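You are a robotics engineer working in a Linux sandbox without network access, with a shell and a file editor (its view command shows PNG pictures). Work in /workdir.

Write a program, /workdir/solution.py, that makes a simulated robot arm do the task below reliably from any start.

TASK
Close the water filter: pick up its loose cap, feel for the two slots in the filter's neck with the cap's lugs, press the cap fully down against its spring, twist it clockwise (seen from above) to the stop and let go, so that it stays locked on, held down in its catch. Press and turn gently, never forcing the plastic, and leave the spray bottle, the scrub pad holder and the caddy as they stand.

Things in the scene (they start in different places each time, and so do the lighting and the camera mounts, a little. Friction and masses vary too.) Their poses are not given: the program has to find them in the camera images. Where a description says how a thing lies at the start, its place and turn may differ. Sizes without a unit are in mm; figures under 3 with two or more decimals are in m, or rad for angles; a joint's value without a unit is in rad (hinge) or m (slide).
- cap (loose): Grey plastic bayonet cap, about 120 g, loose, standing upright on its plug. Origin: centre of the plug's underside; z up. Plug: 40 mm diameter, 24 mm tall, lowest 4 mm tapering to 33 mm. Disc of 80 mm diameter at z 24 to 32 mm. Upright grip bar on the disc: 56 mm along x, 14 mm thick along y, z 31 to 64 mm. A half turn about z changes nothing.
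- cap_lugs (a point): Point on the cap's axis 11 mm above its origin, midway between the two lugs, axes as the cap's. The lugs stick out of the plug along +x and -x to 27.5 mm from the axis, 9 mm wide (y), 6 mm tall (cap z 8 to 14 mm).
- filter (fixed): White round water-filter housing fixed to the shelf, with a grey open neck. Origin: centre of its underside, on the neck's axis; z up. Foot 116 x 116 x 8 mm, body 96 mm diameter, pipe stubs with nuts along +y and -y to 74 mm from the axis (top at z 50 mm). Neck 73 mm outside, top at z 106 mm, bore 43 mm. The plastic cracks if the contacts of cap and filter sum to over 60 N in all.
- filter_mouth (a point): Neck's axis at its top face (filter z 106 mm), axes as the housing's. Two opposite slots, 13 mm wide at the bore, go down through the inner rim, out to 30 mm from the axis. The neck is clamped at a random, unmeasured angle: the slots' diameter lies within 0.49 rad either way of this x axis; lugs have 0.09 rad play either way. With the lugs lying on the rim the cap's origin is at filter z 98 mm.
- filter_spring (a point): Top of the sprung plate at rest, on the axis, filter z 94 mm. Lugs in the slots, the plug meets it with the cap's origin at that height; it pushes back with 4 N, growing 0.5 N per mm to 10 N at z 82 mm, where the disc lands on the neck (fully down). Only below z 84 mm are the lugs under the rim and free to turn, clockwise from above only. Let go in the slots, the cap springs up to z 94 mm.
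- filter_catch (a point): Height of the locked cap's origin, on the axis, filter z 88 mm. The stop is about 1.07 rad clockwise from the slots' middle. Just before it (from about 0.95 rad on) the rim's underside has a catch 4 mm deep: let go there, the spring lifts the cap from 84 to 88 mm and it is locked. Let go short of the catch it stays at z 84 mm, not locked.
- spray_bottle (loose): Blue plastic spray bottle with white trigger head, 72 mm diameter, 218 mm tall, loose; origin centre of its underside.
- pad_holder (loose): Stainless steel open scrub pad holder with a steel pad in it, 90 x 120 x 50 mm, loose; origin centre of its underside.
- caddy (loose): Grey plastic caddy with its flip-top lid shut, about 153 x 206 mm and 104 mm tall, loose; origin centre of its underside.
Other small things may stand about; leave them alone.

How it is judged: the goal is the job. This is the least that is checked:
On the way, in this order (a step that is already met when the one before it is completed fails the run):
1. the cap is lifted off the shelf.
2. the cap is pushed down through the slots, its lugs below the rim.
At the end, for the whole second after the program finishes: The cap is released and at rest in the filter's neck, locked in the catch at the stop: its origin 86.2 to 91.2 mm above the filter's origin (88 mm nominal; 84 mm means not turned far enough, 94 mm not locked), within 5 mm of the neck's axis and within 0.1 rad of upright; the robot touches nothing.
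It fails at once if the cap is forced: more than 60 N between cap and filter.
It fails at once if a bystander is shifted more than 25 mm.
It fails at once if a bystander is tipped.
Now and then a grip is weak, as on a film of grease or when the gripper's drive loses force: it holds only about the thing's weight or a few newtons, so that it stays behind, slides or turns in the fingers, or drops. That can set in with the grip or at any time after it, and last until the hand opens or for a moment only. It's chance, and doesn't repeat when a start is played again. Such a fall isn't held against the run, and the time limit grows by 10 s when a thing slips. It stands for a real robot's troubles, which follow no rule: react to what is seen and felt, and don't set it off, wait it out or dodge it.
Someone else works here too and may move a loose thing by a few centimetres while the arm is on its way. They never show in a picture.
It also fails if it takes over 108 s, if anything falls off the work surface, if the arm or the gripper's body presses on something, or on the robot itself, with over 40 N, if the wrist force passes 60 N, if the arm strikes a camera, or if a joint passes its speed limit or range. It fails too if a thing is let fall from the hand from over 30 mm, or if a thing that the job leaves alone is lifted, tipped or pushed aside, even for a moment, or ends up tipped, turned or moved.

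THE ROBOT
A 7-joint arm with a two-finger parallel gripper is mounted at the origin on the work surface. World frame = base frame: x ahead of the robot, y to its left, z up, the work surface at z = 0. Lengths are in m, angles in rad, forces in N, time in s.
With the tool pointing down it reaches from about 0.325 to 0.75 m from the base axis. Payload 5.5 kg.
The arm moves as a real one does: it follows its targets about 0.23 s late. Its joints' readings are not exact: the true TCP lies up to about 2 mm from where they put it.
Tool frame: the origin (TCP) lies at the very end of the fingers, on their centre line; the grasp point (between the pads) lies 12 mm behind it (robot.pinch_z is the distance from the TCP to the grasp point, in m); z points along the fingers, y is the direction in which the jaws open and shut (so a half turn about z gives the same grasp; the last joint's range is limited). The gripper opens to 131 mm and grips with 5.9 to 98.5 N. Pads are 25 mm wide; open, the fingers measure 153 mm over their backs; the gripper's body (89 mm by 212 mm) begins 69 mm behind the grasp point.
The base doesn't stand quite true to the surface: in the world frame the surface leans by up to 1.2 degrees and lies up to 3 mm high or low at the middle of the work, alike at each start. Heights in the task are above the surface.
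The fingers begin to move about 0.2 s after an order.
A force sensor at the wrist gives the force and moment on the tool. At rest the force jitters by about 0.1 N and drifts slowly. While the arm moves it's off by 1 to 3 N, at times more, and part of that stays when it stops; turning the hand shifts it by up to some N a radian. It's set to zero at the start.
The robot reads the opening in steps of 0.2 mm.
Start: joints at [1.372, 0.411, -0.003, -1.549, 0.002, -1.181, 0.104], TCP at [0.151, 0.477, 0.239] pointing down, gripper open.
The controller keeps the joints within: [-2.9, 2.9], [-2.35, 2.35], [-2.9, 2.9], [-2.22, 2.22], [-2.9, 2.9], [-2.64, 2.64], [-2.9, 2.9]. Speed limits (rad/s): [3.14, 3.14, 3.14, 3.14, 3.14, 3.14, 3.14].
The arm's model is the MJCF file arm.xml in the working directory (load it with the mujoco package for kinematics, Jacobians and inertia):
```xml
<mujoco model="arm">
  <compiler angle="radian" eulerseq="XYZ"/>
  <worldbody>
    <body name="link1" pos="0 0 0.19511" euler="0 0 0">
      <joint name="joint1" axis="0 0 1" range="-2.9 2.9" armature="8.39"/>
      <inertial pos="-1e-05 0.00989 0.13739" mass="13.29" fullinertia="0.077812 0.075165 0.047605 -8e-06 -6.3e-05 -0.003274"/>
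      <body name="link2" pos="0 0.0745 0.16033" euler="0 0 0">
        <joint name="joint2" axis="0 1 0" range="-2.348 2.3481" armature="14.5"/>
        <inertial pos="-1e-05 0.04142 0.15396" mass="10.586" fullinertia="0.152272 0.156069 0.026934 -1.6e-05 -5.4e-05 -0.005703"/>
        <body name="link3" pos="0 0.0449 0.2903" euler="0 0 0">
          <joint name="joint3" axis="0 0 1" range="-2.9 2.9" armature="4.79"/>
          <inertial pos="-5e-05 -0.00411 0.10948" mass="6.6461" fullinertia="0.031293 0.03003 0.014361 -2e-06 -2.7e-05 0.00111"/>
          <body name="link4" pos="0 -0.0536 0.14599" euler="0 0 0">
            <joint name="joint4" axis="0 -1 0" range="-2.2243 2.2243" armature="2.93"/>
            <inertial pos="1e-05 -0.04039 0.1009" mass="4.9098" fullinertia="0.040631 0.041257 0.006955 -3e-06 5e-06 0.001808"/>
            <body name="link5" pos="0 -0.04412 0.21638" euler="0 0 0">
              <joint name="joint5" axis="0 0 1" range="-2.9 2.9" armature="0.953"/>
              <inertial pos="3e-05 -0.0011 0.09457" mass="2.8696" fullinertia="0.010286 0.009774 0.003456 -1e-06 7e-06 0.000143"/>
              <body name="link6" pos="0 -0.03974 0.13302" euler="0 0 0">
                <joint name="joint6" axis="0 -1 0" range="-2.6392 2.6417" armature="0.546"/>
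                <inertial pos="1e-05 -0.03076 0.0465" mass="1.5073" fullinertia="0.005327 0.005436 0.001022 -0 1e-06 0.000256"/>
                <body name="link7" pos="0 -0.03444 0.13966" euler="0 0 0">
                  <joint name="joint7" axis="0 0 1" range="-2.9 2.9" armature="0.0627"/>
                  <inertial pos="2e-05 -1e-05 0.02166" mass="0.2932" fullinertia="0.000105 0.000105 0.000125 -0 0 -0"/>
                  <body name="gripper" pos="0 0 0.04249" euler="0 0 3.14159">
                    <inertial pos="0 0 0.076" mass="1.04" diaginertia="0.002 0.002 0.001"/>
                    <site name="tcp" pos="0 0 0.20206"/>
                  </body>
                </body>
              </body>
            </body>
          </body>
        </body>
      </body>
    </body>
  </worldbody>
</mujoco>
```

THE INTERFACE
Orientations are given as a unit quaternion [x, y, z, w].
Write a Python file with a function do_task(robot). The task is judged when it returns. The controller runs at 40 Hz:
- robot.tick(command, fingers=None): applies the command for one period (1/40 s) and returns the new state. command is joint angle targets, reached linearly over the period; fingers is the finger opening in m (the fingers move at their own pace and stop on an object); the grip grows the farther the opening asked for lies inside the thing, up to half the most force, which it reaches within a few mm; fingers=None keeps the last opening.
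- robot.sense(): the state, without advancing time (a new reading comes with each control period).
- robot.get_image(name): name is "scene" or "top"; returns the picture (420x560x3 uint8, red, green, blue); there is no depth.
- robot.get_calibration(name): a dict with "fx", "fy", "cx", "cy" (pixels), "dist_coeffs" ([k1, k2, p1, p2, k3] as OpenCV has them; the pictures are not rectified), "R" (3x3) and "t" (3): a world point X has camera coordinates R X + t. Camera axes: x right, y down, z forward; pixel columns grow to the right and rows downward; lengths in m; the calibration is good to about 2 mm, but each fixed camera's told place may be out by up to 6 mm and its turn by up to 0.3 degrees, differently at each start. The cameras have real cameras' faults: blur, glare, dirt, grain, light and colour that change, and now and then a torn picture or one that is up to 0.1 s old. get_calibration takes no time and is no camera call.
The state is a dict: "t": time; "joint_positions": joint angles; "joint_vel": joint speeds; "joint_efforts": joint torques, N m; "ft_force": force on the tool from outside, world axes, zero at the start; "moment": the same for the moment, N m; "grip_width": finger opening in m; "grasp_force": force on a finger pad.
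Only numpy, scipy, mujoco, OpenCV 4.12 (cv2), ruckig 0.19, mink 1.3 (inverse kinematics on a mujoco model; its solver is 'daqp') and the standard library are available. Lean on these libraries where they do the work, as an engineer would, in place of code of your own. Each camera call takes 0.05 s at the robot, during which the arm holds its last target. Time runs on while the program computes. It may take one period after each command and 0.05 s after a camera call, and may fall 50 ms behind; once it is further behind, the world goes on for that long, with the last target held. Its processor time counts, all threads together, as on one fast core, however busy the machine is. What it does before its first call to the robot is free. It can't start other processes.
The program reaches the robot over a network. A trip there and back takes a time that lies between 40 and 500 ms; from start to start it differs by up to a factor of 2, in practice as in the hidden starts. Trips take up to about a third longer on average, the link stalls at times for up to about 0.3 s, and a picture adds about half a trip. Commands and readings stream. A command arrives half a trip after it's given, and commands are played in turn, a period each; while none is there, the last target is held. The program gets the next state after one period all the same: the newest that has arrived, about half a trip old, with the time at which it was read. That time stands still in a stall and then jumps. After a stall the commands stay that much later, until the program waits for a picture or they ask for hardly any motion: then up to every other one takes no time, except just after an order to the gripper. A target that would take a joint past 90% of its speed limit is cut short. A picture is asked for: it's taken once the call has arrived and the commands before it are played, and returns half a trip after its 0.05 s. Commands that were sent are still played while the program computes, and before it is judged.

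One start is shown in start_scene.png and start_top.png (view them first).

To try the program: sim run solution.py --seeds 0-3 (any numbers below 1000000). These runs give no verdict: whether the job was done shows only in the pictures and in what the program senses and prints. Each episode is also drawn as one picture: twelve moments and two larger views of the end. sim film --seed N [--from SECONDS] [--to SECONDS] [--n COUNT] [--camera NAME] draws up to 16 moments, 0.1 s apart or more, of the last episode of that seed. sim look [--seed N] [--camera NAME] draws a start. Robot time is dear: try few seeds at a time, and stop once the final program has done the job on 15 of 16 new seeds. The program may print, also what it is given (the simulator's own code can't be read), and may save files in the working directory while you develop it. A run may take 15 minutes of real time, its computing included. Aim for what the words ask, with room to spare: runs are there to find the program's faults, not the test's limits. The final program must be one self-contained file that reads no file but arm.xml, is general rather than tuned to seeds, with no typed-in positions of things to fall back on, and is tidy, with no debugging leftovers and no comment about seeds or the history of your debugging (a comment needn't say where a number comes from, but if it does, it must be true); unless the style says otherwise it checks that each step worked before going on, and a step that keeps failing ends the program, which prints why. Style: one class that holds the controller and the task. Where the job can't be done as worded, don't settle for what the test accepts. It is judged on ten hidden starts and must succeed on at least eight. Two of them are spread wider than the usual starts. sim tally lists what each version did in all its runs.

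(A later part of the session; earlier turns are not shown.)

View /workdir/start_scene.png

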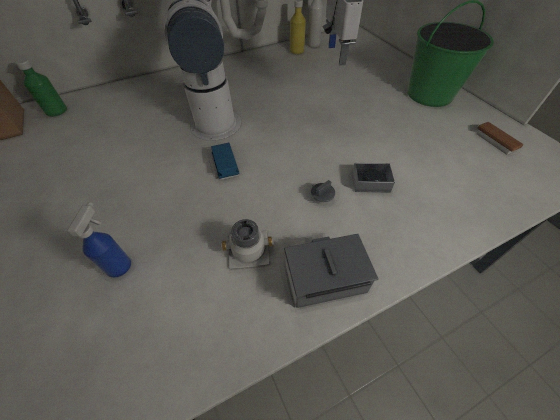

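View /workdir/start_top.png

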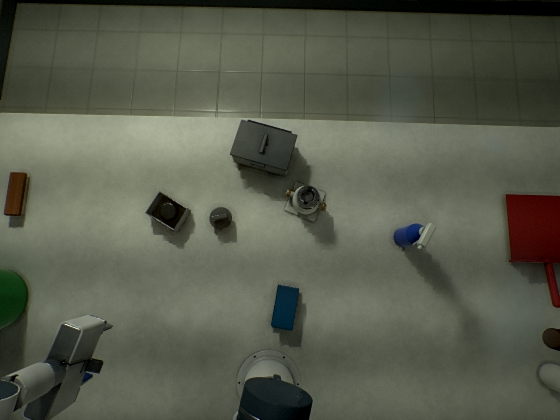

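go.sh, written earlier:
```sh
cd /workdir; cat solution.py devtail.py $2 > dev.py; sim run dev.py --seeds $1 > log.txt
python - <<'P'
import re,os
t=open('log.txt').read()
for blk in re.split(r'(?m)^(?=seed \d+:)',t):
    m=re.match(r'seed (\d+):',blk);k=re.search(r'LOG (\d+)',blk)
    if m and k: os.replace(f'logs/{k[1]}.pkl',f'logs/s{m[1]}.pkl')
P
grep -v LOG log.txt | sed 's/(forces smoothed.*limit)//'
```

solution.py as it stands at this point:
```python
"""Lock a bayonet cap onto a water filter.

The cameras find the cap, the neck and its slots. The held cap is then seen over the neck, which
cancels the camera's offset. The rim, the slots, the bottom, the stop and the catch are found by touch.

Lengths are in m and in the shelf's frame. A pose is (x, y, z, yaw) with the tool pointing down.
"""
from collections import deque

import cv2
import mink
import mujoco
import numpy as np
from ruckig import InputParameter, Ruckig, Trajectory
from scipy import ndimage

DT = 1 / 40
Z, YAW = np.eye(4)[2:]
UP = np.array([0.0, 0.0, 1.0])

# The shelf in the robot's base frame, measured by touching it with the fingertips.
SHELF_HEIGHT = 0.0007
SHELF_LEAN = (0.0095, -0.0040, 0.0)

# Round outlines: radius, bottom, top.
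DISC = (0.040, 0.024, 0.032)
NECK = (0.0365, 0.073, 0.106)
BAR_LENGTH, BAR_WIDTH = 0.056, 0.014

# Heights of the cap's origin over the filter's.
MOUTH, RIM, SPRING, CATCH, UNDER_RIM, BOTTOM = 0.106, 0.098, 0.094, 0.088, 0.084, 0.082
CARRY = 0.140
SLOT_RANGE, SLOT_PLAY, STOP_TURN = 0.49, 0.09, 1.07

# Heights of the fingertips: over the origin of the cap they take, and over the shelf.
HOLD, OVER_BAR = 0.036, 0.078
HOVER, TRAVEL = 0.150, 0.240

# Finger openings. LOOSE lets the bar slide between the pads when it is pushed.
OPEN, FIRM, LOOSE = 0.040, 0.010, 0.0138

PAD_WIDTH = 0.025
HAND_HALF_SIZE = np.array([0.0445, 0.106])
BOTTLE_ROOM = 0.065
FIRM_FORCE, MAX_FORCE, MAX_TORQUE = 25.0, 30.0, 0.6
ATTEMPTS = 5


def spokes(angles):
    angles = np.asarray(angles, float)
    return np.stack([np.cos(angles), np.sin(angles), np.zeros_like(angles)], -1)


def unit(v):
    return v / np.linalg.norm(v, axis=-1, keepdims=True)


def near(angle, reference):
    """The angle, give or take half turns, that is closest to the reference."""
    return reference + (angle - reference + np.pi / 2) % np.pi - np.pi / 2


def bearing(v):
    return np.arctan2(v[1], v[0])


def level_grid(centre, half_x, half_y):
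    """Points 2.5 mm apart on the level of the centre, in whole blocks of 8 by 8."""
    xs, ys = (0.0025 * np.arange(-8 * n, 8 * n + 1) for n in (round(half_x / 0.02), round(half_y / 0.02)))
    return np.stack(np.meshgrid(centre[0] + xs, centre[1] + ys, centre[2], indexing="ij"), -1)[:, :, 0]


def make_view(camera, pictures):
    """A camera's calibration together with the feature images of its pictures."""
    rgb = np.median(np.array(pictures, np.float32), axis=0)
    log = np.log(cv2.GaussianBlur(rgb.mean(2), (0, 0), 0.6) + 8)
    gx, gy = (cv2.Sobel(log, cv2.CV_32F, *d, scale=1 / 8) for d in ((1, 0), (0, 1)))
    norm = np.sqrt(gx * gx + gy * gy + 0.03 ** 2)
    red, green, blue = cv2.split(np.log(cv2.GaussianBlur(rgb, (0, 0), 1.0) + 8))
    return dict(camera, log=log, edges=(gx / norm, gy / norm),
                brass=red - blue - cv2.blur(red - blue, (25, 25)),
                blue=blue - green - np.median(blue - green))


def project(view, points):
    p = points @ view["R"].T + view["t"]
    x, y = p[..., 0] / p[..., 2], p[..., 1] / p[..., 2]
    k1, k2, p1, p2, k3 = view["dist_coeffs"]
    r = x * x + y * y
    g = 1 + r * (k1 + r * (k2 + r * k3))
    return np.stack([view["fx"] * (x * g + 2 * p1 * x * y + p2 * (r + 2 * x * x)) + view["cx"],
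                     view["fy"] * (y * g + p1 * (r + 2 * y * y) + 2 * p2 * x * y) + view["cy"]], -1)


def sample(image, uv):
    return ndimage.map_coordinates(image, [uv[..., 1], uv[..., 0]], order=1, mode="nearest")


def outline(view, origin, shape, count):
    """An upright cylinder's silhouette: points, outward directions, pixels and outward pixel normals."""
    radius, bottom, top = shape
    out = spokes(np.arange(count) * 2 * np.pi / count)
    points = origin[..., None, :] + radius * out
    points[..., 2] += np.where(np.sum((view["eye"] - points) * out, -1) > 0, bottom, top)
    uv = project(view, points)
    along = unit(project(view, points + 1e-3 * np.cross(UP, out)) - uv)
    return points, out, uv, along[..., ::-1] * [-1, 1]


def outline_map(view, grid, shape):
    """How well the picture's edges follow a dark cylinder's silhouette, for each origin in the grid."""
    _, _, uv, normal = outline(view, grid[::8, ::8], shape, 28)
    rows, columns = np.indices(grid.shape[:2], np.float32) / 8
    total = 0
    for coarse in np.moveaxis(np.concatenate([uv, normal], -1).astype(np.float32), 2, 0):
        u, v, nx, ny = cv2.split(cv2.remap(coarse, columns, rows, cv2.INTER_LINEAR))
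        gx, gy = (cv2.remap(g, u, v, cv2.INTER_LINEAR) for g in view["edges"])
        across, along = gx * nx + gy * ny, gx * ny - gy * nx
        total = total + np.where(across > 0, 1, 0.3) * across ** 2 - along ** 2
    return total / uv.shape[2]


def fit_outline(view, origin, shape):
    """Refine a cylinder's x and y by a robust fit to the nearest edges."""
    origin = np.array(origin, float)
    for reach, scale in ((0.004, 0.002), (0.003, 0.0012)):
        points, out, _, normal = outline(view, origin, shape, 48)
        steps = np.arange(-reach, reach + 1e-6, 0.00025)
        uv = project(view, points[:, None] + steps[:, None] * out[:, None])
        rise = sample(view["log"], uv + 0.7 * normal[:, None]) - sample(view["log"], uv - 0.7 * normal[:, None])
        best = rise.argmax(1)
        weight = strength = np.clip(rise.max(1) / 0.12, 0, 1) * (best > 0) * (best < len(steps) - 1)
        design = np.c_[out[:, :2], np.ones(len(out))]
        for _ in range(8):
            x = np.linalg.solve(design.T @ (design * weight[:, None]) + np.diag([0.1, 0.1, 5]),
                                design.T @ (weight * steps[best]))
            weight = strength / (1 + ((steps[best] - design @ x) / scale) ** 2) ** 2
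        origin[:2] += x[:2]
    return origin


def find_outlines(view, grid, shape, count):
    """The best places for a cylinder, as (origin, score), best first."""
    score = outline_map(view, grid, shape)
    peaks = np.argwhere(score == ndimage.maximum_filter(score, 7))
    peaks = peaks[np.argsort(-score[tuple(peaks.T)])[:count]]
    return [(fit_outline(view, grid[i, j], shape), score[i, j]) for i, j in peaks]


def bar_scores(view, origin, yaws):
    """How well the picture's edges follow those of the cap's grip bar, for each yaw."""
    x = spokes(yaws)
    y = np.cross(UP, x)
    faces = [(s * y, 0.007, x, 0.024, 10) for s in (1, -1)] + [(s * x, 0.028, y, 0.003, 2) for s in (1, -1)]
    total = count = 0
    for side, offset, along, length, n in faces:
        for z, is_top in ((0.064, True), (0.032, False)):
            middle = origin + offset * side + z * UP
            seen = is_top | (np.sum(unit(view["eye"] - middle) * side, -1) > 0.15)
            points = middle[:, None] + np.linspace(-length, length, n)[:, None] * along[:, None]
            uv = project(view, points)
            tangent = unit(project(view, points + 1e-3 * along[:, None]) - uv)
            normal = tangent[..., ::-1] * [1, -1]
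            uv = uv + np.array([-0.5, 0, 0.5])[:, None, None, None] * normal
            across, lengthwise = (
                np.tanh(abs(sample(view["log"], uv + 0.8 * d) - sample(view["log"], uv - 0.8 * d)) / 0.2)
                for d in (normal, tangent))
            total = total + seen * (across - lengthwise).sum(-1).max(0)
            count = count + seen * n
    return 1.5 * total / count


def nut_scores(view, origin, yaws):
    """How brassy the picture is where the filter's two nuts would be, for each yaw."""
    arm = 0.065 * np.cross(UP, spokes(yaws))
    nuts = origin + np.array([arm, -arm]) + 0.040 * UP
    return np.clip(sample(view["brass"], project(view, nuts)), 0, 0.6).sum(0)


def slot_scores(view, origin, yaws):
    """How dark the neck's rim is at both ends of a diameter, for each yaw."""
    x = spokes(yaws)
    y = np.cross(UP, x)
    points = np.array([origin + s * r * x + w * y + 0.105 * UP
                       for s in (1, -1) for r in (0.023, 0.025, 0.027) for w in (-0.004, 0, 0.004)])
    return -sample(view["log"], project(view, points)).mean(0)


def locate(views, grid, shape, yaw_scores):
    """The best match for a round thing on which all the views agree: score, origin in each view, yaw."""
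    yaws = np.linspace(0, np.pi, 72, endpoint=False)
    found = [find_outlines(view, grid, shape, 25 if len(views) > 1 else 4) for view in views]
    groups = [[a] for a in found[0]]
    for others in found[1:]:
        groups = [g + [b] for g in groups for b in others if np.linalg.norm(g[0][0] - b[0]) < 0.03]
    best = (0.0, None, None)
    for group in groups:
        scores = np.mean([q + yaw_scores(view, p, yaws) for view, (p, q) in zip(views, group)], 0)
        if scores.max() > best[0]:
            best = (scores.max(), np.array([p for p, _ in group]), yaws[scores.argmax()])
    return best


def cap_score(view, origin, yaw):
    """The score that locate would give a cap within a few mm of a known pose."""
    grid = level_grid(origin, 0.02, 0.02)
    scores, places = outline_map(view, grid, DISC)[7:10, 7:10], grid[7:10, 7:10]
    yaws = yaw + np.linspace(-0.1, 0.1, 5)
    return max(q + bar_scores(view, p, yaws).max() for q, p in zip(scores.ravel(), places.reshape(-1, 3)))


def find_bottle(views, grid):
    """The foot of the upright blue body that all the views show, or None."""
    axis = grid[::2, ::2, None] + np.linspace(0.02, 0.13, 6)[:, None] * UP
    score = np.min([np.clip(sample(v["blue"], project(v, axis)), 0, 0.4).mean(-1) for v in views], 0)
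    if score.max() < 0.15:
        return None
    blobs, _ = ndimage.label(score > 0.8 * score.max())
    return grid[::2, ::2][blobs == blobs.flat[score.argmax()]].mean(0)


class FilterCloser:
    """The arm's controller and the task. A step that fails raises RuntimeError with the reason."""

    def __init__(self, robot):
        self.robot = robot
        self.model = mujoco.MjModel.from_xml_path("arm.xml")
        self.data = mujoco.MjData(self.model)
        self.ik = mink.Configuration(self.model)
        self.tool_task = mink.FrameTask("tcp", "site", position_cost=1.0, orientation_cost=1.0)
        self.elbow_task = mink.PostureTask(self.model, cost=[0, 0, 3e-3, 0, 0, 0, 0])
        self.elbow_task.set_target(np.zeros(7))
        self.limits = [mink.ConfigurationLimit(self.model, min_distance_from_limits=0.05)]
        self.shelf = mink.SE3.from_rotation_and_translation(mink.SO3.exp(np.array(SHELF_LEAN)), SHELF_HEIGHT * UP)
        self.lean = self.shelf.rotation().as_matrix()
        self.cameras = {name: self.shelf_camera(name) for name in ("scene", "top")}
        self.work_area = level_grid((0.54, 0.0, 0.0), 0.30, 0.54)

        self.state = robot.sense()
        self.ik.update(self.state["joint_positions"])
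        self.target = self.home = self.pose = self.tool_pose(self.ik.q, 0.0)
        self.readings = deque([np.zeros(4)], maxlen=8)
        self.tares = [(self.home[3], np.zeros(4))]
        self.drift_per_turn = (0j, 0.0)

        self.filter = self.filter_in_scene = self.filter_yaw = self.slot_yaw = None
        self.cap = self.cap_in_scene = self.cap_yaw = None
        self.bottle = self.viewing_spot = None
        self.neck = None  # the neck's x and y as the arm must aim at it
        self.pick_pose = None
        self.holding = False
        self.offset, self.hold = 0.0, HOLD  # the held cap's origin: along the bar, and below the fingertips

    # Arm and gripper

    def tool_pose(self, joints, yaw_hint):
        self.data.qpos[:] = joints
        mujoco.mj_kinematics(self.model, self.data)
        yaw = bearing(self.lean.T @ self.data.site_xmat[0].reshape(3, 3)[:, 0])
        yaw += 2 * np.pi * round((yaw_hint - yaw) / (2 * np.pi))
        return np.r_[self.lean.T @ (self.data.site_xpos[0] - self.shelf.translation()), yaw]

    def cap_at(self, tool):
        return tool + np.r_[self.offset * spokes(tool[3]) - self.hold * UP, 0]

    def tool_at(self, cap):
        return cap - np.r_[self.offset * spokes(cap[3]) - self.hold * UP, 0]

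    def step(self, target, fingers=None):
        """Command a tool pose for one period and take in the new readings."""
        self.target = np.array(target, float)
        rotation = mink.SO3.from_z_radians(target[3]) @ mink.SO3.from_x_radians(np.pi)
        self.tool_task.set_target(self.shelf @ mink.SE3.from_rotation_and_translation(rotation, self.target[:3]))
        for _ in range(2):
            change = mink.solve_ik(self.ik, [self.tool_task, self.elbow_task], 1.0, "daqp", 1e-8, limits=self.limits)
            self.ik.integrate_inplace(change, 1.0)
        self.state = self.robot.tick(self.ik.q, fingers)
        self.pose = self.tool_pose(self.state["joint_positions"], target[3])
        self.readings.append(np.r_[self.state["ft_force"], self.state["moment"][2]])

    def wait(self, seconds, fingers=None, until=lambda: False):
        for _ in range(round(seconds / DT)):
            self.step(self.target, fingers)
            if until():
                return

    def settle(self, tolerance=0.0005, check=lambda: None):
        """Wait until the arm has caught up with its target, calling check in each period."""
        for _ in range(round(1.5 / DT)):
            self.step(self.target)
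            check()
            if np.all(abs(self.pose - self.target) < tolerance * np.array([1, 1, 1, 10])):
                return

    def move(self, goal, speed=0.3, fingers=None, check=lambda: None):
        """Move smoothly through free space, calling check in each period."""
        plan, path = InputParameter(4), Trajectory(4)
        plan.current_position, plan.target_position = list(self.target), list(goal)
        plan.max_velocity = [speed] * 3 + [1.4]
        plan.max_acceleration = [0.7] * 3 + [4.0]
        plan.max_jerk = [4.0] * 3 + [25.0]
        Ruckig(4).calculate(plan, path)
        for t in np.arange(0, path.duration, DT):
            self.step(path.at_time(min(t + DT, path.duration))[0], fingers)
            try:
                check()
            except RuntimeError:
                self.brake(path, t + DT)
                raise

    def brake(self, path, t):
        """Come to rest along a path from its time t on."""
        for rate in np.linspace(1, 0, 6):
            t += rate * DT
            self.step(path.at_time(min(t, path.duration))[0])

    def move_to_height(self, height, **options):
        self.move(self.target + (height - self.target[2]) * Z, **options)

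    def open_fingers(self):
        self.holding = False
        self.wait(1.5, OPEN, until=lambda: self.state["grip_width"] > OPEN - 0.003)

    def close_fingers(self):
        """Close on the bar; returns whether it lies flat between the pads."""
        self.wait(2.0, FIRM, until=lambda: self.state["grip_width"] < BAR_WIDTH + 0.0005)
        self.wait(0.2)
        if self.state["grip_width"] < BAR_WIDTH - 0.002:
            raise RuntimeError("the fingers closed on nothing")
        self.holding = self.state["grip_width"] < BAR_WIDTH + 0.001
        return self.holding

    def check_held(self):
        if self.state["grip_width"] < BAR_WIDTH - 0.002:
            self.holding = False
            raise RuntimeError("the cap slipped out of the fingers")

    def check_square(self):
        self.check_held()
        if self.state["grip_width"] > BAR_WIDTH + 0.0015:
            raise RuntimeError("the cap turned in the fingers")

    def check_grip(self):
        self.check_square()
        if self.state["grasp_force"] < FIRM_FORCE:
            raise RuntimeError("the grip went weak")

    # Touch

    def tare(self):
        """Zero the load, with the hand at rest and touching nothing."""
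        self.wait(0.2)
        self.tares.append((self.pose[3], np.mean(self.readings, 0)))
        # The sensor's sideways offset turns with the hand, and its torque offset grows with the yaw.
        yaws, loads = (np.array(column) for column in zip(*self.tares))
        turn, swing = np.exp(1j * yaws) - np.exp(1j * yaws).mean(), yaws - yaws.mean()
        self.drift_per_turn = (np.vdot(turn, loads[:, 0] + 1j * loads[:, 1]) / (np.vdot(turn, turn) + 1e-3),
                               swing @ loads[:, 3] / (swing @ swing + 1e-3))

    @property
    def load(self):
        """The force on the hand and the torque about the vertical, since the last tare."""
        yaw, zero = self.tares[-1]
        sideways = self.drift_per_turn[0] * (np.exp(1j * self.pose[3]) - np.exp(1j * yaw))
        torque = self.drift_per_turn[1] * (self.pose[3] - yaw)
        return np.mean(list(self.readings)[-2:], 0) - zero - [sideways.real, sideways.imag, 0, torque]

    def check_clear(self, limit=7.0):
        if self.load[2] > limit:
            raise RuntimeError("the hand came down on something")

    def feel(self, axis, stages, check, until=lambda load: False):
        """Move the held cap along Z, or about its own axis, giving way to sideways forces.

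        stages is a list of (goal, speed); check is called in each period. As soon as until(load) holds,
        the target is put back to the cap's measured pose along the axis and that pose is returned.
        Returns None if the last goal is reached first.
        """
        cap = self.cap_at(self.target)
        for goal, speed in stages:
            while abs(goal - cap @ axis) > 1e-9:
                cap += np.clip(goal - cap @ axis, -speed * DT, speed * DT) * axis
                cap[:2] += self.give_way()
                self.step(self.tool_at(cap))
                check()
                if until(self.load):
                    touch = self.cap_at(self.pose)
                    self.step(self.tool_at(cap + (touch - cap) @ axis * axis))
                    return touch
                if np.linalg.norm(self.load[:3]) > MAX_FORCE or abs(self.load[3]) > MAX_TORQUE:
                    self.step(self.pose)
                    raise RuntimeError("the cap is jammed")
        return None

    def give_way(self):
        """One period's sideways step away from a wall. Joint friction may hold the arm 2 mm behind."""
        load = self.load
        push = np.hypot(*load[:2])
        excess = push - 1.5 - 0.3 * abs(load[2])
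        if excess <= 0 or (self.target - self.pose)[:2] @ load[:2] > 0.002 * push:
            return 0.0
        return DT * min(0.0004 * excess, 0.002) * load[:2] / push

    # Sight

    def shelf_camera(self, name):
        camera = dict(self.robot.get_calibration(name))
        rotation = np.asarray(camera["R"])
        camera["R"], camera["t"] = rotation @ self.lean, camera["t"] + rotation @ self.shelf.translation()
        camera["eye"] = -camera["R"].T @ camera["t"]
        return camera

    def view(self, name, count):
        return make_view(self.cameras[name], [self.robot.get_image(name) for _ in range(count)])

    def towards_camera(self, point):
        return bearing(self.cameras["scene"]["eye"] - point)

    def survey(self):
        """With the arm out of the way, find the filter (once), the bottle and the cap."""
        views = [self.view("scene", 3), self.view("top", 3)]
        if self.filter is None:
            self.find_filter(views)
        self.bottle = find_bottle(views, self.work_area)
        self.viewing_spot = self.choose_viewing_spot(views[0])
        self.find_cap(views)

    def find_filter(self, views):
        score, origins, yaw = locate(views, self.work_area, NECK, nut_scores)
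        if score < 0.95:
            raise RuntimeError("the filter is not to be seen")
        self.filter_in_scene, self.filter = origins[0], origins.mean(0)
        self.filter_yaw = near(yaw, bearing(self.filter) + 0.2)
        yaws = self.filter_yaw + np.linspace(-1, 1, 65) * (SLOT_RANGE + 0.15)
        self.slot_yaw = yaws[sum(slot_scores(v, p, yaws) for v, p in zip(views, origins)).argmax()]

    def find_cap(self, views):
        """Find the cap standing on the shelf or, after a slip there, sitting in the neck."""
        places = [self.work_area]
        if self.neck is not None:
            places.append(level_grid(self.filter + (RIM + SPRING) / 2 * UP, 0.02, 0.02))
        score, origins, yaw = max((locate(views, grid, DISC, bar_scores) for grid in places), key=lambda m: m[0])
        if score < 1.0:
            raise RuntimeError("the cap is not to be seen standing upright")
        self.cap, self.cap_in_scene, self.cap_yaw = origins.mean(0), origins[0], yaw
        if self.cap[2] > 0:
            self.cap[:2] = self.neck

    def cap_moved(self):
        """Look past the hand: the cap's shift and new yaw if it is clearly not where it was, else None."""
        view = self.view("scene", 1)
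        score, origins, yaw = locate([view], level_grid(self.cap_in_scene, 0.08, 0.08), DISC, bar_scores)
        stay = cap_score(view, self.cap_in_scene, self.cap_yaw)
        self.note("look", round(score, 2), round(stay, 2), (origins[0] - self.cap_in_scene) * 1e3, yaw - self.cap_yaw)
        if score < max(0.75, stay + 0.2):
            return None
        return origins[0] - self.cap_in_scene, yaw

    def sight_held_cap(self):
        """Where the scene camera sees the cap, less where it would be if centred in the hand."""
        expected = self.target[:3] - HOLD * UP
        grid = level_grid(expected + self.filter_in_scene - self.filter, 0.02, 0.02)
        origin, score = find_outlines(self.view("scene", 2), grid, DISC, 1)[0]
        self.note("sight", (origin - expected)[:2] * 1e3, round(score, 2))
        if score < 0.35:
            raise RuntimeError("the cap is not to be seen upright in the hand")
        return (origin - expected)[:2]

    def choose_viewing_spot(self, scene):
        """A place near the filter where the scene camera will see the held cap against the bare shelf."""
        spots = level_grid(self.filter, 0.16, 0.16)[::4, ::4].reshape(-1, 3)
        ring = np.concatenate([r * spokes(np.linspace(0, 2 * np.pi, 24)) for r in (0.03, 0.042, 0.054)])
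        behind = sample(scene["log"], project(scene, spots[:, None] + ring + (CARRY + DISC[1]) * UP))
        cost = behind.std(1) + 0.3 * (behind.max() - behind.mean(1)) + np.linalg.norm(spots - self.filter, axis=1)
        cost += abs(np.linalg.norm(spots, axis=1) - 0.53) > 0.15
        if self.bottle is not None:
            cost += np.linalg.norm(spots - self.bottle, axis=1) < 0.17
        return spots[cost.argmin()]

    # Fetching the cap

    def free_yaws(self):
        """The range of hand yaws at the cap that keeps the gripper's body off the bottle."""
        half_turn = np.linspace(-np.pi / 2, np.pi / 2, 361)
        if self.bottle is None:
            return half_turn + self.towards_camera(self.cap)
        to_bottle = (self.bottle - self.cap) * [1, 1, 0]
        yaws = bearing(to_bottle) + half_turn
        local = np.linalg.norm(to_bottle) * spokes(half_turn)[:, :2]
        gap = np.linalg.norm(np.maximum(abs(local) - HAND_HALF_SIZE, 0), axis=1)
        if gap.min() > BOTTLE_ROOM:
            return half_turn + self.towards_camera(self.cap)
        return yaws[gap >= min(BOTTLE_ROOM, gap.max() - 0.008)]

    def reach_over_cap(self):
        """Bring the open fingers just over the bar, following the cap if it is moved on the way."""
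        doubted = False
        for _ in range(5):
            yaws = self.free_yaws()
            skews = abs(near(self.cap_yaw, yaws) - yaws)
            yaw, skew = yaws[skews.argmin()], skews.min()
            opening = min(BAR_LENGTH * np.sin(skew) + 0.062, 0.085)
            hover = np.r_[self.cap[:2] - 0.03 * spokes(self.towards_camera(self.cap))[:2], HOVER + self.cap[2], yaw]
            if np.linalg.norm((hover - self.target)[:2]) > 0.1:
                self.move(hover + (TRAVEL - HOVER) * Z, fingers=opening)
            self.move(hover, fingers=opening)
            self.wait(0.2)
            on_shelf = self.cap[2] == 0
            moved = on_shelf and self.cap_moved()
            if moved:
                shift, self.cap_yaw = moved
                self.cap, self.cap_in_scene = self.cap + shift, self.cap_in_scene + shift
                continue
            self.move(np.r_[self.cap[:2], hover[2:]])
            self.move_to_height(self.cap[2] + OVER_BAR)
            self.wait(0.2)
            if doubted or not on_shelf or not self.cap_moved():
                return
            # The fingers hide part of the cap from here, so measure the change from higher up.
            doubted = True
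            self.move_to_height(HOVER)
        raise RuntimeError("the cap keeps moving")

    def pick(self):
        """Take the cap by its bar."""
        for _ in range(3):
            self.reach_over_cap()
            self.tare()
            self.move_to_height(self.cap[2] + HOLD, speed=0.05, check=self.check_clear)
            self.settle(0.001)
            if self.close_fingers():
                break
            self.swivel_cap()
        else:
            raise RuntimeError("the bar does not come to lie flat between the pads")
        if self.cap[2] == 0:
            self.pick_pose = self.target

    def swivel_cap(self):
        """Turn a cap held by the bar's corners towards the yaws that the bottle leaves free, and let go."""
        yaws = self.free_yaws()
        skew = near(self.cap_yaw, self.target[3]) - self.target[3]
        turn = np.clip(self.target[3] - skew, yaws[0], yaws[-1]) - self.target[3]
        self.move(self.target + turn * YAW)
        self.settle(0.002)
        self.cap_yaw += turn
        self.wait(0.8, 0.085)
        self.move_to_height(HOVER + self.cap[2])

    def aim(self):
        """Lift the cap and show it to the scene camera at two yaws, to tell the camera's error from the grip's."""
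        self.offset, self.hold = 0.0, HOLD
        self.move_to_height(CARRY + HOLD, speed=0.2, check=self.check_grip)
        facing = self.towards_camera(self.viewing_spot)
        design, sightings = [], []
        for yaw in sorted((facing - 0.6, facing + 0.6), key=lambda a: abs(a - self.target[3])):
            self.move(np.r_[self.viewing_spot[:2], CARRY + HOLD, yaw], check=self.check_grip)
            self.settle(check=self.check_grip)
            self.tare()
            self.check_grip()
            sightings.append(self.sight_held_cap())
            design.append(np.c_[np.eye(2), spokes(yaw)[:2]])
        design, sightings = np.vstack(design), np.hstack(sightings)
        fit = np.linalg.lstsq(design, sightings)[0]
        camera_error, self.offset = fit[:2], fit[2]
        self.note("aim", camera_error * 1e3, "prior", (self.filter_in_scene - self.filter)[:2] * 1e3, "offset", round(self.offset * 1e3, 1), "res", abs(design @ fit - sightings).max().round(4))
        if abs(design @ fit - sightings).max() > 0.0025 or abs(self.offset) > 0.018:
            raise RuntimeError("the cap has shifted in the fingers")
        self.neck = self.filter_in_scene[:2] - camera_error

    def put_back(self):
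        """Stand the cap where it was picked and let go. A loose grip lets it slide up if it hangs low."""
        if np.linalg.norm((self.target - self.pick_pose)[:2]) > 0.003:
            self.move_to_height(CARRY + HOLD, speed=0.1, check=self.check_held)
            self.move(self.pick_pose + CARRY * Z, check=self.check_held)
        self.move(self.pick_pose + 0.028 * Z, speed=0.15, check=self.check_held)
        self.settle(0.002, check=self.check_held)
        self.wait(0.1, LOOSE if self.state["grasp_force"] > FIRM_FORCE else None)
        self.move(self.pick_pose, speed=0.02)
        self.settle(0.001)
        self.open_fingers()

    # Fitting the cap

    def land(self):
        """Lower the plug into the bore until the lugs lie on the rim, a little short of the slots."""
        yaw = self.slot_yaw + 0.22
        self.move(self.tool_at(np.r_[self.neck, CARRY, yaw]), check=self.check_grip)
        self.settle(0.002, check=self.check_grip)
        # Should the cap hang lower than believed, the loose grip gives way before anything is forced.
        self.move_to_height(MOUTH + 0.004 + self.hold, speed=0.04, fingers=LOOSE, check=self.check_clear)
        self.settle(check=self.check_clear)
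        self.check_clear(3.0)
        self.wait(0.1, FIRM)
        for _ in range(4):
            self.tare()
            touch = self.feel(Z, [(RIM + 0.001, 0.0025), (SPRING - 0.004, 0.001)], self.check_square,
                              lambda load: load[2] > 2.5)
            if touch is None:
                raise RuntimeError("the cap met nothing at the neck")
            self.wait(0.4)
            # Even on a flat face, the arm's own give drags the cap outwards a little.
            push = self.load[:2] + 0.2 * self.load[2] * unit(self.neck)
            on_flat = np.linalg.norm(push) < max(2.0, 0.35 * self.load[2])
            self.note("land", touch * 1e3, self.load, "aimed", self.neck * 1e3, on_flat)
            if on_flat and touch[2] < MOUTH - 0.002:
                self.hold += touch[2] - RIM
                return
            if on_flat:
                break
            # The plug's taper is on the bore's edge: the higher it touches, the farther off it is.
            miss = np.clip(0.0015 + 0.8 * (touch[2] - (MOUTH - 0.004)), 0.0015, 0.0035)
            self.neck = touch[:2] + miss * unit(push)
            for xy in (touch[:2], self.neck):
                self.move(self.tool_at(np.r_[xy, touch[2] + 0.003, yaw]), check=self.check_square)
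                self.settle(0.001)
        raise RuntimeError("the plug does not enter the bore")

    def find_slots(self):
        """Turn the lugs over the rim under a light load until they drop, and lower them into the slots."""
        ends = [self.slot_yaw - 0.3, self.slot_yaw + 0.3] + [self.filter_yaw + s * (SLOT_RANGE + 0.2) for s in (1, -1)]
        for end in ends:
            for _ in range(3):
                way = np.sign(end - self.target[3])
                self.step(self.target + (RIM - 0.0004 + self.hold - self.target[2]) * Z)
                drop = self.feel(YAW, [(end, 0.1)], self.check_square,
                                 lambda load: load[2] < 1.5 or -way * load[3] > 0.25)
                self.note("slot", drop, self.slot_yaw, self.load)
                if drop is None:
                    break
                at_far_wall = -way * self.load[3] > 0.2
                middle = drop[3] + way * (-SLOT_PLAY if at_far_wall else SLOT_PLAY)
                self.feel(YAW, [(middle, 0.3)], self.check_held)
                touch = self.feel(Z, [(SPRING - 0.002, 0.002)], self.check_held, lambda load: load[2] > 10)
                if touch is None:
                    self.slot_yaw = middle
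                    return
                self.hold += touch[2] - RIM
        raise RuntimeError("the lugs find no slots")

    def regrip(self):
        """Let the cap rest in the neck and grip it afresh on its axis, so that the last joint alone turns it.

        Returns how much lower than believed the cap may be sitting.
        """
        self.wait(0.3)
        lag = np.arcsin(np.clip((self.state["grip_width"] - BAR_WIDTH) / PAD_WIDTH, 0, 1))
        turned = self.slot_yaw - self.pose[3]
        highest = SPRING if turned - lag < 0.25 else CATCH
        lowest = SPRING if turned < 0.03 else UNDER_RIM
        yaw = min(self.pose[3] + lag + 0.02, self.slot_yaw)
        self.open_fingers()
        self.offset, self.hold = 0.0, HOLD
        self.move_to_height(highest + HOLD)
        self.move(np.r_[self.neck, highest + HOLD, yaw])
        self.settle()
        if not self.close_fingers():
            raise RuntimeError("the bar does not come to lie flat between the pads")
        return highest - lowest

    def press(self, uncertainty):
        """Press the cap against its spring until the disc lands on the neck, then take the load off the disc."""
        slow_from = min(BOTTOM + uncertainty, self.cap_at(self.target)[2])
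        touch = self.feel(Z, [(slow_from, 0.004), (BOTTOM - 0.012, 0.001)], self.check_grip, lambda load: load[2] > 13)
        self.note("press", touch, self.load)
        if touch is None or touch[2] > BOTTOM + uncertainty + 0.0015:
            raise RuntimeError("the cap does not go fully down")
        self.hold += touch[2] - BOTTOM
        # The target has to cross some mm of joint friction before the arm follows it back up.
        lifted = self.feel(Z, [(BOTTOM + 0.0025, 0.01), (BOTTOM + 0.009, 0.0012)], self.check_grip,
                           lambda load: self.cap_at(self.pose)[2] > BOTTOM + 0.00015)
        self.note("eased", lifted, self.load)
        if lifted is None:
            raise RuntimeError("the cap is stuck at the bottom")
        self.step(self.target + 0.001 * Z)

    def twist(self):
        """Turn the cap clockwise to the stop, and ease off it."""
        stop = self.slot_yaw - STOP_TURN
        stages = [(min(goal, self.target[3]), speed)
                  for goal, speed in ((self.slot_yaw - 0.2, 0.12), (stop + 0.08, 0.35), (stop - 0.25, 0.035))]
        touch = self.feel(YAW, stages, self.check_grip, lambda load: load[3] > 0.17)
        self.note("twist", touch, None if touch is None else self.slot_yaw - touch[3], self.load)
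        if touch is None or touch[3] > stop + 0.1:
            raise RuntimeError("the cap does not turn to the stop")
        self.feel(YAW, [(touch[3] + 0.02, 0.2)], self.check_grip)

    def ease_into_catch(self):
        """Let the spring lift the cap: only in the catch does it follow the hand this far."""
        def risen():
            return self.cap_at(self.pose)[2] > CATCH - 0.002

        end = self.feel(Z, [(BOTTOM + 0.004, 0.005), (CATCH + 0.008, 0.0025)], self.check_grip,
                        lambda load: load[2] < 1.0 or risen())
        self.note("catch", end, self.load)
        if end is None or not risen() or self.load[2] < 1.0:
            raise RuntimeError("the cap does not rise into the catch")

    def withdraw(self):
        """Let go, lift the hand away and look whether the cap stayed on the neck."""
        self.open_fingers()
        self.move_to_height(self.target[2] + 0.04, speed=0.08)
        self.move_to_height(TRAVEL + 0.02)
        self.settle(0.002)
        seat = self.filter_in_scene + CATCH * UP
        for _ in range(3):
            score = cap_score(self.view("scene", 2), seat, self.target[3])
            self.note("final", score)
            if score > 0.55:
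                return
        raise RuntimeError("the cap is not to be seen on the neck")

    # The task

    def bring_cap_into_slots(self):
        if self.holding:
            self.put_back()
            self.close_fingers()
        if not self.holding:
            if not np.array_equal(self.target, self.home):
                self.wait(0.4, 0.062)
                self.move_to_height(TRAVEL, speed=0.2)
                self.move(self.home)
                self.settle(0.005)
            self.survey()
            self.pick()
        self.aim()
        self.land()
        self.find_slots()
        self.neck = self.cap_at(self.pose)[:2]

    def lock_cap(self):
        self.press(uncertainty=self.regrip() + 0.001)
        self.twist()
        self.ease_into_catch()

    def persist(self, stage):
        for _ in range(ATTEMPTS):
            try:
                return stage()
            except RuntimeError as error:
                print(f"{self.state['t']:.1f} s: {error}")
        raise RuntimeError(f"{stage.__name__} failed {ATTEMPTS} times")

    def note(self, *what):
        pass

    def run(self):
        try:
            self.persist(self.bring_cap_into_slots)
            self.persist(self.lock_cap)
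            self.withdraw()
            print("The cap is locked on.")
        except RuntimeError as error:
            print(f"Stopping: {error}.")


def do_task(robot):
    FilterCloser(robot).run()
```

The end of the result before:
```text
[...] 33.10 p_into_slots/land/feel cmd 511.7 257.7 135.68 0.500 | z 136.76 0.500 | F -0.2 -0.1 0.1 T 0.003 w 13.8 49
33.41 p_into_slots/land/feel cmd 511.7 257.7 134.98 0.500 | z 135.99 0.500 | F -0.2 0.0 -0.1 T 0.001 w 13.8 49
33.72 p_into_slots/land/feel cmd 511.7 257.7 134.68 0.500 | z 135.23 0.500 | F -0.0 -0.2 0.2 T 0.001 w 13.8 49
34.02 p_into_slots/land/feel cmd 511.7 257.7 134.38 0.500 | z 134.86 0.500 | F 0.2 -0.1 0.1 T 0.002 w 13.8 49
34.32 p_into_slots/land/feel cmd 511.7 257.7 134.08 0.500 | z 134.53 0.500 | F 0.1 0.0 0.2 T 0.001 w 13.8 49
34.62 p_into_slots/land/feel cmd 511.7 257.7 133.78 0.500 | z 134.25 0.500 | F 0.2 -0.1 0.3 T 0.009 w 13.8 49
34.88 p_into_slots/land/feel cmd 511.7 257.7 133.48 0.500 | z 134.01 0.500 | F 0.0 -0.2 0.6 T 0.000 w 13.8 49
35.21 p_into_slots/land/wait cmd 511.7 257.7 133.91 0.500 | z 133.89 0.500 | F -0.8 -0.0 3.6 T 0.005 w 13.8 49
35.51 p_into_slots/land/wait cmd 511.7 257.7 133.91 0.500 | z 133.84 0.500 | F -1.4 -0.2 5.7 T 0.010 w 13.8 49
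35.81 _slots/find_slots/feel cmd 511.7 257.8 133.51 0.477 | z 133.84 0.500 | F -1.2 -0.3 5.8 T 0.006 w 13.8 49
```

```bash
cd /workdir; python - <<'E'
s=open('solution.py').read()
def rep(a,b):
    global s
    assert s.count(a)==1,a
    s=s.replace(a,b)
def between(a,b,new):
    global s
    i=s.index(a);j=s.index(b,i);s=s[:i]+new+s[j:]
between("    def put_back","    # Fitting the cap",'''    def put_back(self):
        """Stand the cap where it was picked and let go, however far it has slid down the fingers."""
        if np.linalg.norm((self.target - self.pick_pose)[:2]) > 0.003:
            self.move_to_height(CARRY + HOLD, speed=0.1, check=self.check_held)
            self.move(self.pick_pose + CARRY * Z, check=self.check_held)
        self.move_to_height(min(self.target[2], BAR_TOP + 0.004), speed=0.15, check=self.check_held)
        self.settle(0.001, check=self.check_held)
        # Creep until the fingertips are below the standing cap's top: from there on it cannot leave them.
        if self.target[2] > BAR_TOP - 0.006:
            self.tare()
            if self.feel(Z, [(BAR_TOP - 0.006 - self.hold, 0.0035)], self.check_held, lambda load: load[2] > 3) is not None:
                self.open_fingers()
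        if self.holding and self.state["grasp_force"] > FIRM_FORCE:
            self.wait(0.1, LOOSE)
        self.move(self.pick_pose, speed=0.02)
        self.settle(0.001)
        self.open_fingers()

''')
between('''        self.settle(0.002, check=self.check_grip)
        # Should''','''            if touch is None:
                raise RuntimeError("the cap met''','''        self.settle(0.002, check=self.check_grip)
        # The slow descent starts high, in case the cap has slid down the fingers unnoticed.
        self.move_to_height(MOUTH + 0.015 + self.hold, check=self.check_held)
        self.settle(check=self.check_held)
        for _ in range(4):
            self.tare()
            stages = [(MOUTH + 0.001, 0.0035), (RIM + 0.001, 0.0025), (SPRING - 0.006, 0.001)]
            touch = self.feel(Z, stages, self.check_square, lambda load: load[2] > 2.5)
''')
between("            for xy in (touch[:2]",'        raise RuntimeError("the plug does','''            self.move_to_height(touch[2] + 0.007 + self.hold, check=self.check_square)
            self.settle(0.004)
            self.move(self.tool_at(np.r_[self.neck, touch[2] + 0.003, yaw]), check=self.check_square)
            self.settle(0.001)
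''')
rep('''        stages is a list of (goal, speed); check is called in each period. As soon as until(load) holds,
        the target is put back to the cap's measured pose along the axis and that pose is returned.
        Returns None if the last goal is reached first.
''','''        stages is a list of (goal, speed), of which those already passed are skipped; check is called in
        each period. As soon as until(load) holds, the target is put back to the cap's measured pose
        along the axis and that pose is returned. Returns None if the last goal is reached first.
''')
rep('''        for goal, speed in stages:
            while abs(goal - cap @ axis) > 1e-9:''','''        way = np.sign(stages[-1][0] - cap @ axis)
        for goal, speed in stages:
            while way * (goal - cap @ axis) > 1e-9:''')
rep('''        slow_from = min(BOTTOM + uncertainty, self.cap_at(self.target)[2])
        touch = self.feel(Z, [(slow_from, 0.004), (BOTTOM - 0.012, 0.001)], self.check_grip, lambda load: load[2] > 13)
''','''        stages = [(BOTTOM + uncertainty, 0.004), (BOTTOM - 0.014, 0.001)]
        touch = self.feel(Z, stages, self.check_grip, lambda load: load[2] > 13)
''')
rep('''        stages = [(min(goal, self.target[3]), speed)
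                  for goal, speed in ((self.slot_yaw - 0.2, 0.12), (stop + 0.08, 0.35), (stop - 0.25, 0.035))]
''','''        stages = [(self.slot_yaw - 0.2, 0.12), (stop + 0.08, 0.35), (stop - 0.25, 0.035)]
''')
rep("BAR_LENGTH, BAR_WIDTH = 0.056, 0.014","BAR_LENGTH, BAR_WIDTH, BAR_TOP = 0.056, 0.014, 0.064")
rep('''    faces = [(s * y, 0.007, x, 0.024, 10) for s in (1, -1)] + [(s * x, 0.028, y, 0.003, 2) for s in (1, -1)]
''','''    faces = [(s * y, BAR_WIDTH / 2, x, 0.024, 10) for s in (1, -1)]
    faces += [(s * x, BAR_LENGTH / 2, y, 0.003, 2) for s in (1, -1)]
''')
rep("((0.064, True), (0.032, False))","((BAR_TOP, True), (DISC[2], False))")
rep('''        if score < max(0.75, stay + 0.2):
''','''        if score < max(0.75, stay + 0.2) or np.linalg.norm(origins[0] - self.cap_in_scene) < 0.005:
''')
rep('''        if abs(design @ fit - sightings).max() > 0.0025 or abs(self.offset) > 0.018:
''','''        # A cap that hangs low looks nearer to this camera than the two cameras' difference accounts for.
        nearer = (camera_error - (self.filter_in_scene - self.filter)[:2]) @ spokes(facing)[:2]
        if nearer > 0.012 or abs(design @ fit - sightings).max() > 0.0025 or abs(self.offset) > 0.018:
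''')
open('solution.py','w').write(s)
E
cat > x2.py <<'E'
# fault injection: the fingers are eased open for a while, at a moment that depends on the start
_step=Dev.step
def step(s,t,f=None):
    if not hasattr(s,'inj'): s.inj=None;s.n=0
    key=int(abs(s.cameras['top']['t'][0])*1e6)%3
    mode=MODES.get(round(float(s.filter[1]),1) if s.filter is not None else 9,None)
    if s.holding and s.inj is None:
        s.n+=1
        if s.n==mode[0]: s.inj=mode[1];print('INJECT',mode,s.state['t'],s.target)
    if s.inj:
        s.inj-=1;f=mode[2] if s.inj else FIRM
    _step(s,t,f)
Dev.step=step
MODES={-0.1:(112,14,.0145),0.2:(22,16,.0142),-0.2:(190,3,.0140),0.1:(200,14,.0145)}
E
bash go.sh 0-3 x2.py | grep -v -e ' sight' -e look -e slot -e press -e eased
```

```text
seed 0: ran (96.34 s, 1.36 s of it while the program computed)
  peaks : {'wrist_N': 34.9, 'joint_speed': 0.33}
  printed:
    INJECT (112, 14, 0.0145) 13.425 [0.44   0.006  0.176  0.2472]
    13.9 s: the grip went weak
    14.4 s: the cap slipped out of the fingers
    61.5 s: the bar does not come to lie flat between the pads
    79.3 s: the hand came down on something
    94.8 s: the hand came down on something
seed 1: ran (25.39 s, 1.59 s of it while the program computed)
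  peaks : {'wrist_N': 2.81, 'joint_speed': 0.29}
  printed:
    INJECT (22, 16, 0.0142) 10.9083 [ 0.5348 -0.1651  0.0949  0.656 ]
    11.4 s: the grip went weak
    11.8 s: the cap slipped out of the fingers
    16.2 s: the cap is not to be seen standing upright
    19.3 s: the cap is not to be seen standing upright
    22.3 s: the cap is not to be seen standing upright
seed 2: ran (60.13 s, 0.54 s of it while the program computed)
  peaks : {'wrist_N': 14.3, 'joint_speed': 0.44}; upsets: ['cap was moved 19 mm at 4.6 s']
  printed:
    INJECT (190, 3, 0.014) 15.2417 [ 0.3366 -0.2254  0.176  -0.5905]
    18.0 aim [3.041  4.4661] prior [-0.3338  2.5621] offset 0.0 res 0.0014
    30.4 land [ 403.1641 -237.6175   98.163   -96.7963] [-0.2876 -1.3473  6.2024  0.0102] aimed [ 403.2601 -237.341 ] True
    52.6 twist [ 0.4039 -0.2386  0.0821 -1.426 ] 1.0699782143276808 [ 2.7961 -0.9024  9.3269  0.1731]
    55.6 catch [ 0.4036 -0.2385  0.0861 -1.407 ] [ 3.7173 -2.3027  6.4259  0.0601]
    58.3 final 1.1745520203616235
    The cap is locked on.
seed 3: ran (50.67 s, 1.57 s of it while the program computed)
  peaks : {'wrist_N': 27.68, 'joint_speed': 0.88}; upsets: ['cap was moved 25 mm at 4.6 s']
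  printed:
    INJECT (200, 14, 0.0145) 17.775 [0.5023 0.1459 0.176  0.0221]
    18.2 s: the grip went weak
    18.7 s: the cap slipped out of the fingers
    36.3 s: the fingers closed on nothing
    41.9 s: the cap is not to be seen standing upright
    46.9 s: the cap is not to be seen standing upright
seed 0 drawn, picture: /workdir/pics/film_48_0.png
seed 1 drawn, picture: /workdir/pics/film_48_1.png
seed 2 drawn, picture: /workdir/pics/film_48_2.png
seed 3 drawn, picture: /workdir/pics/film_48_3.png
4 run
```

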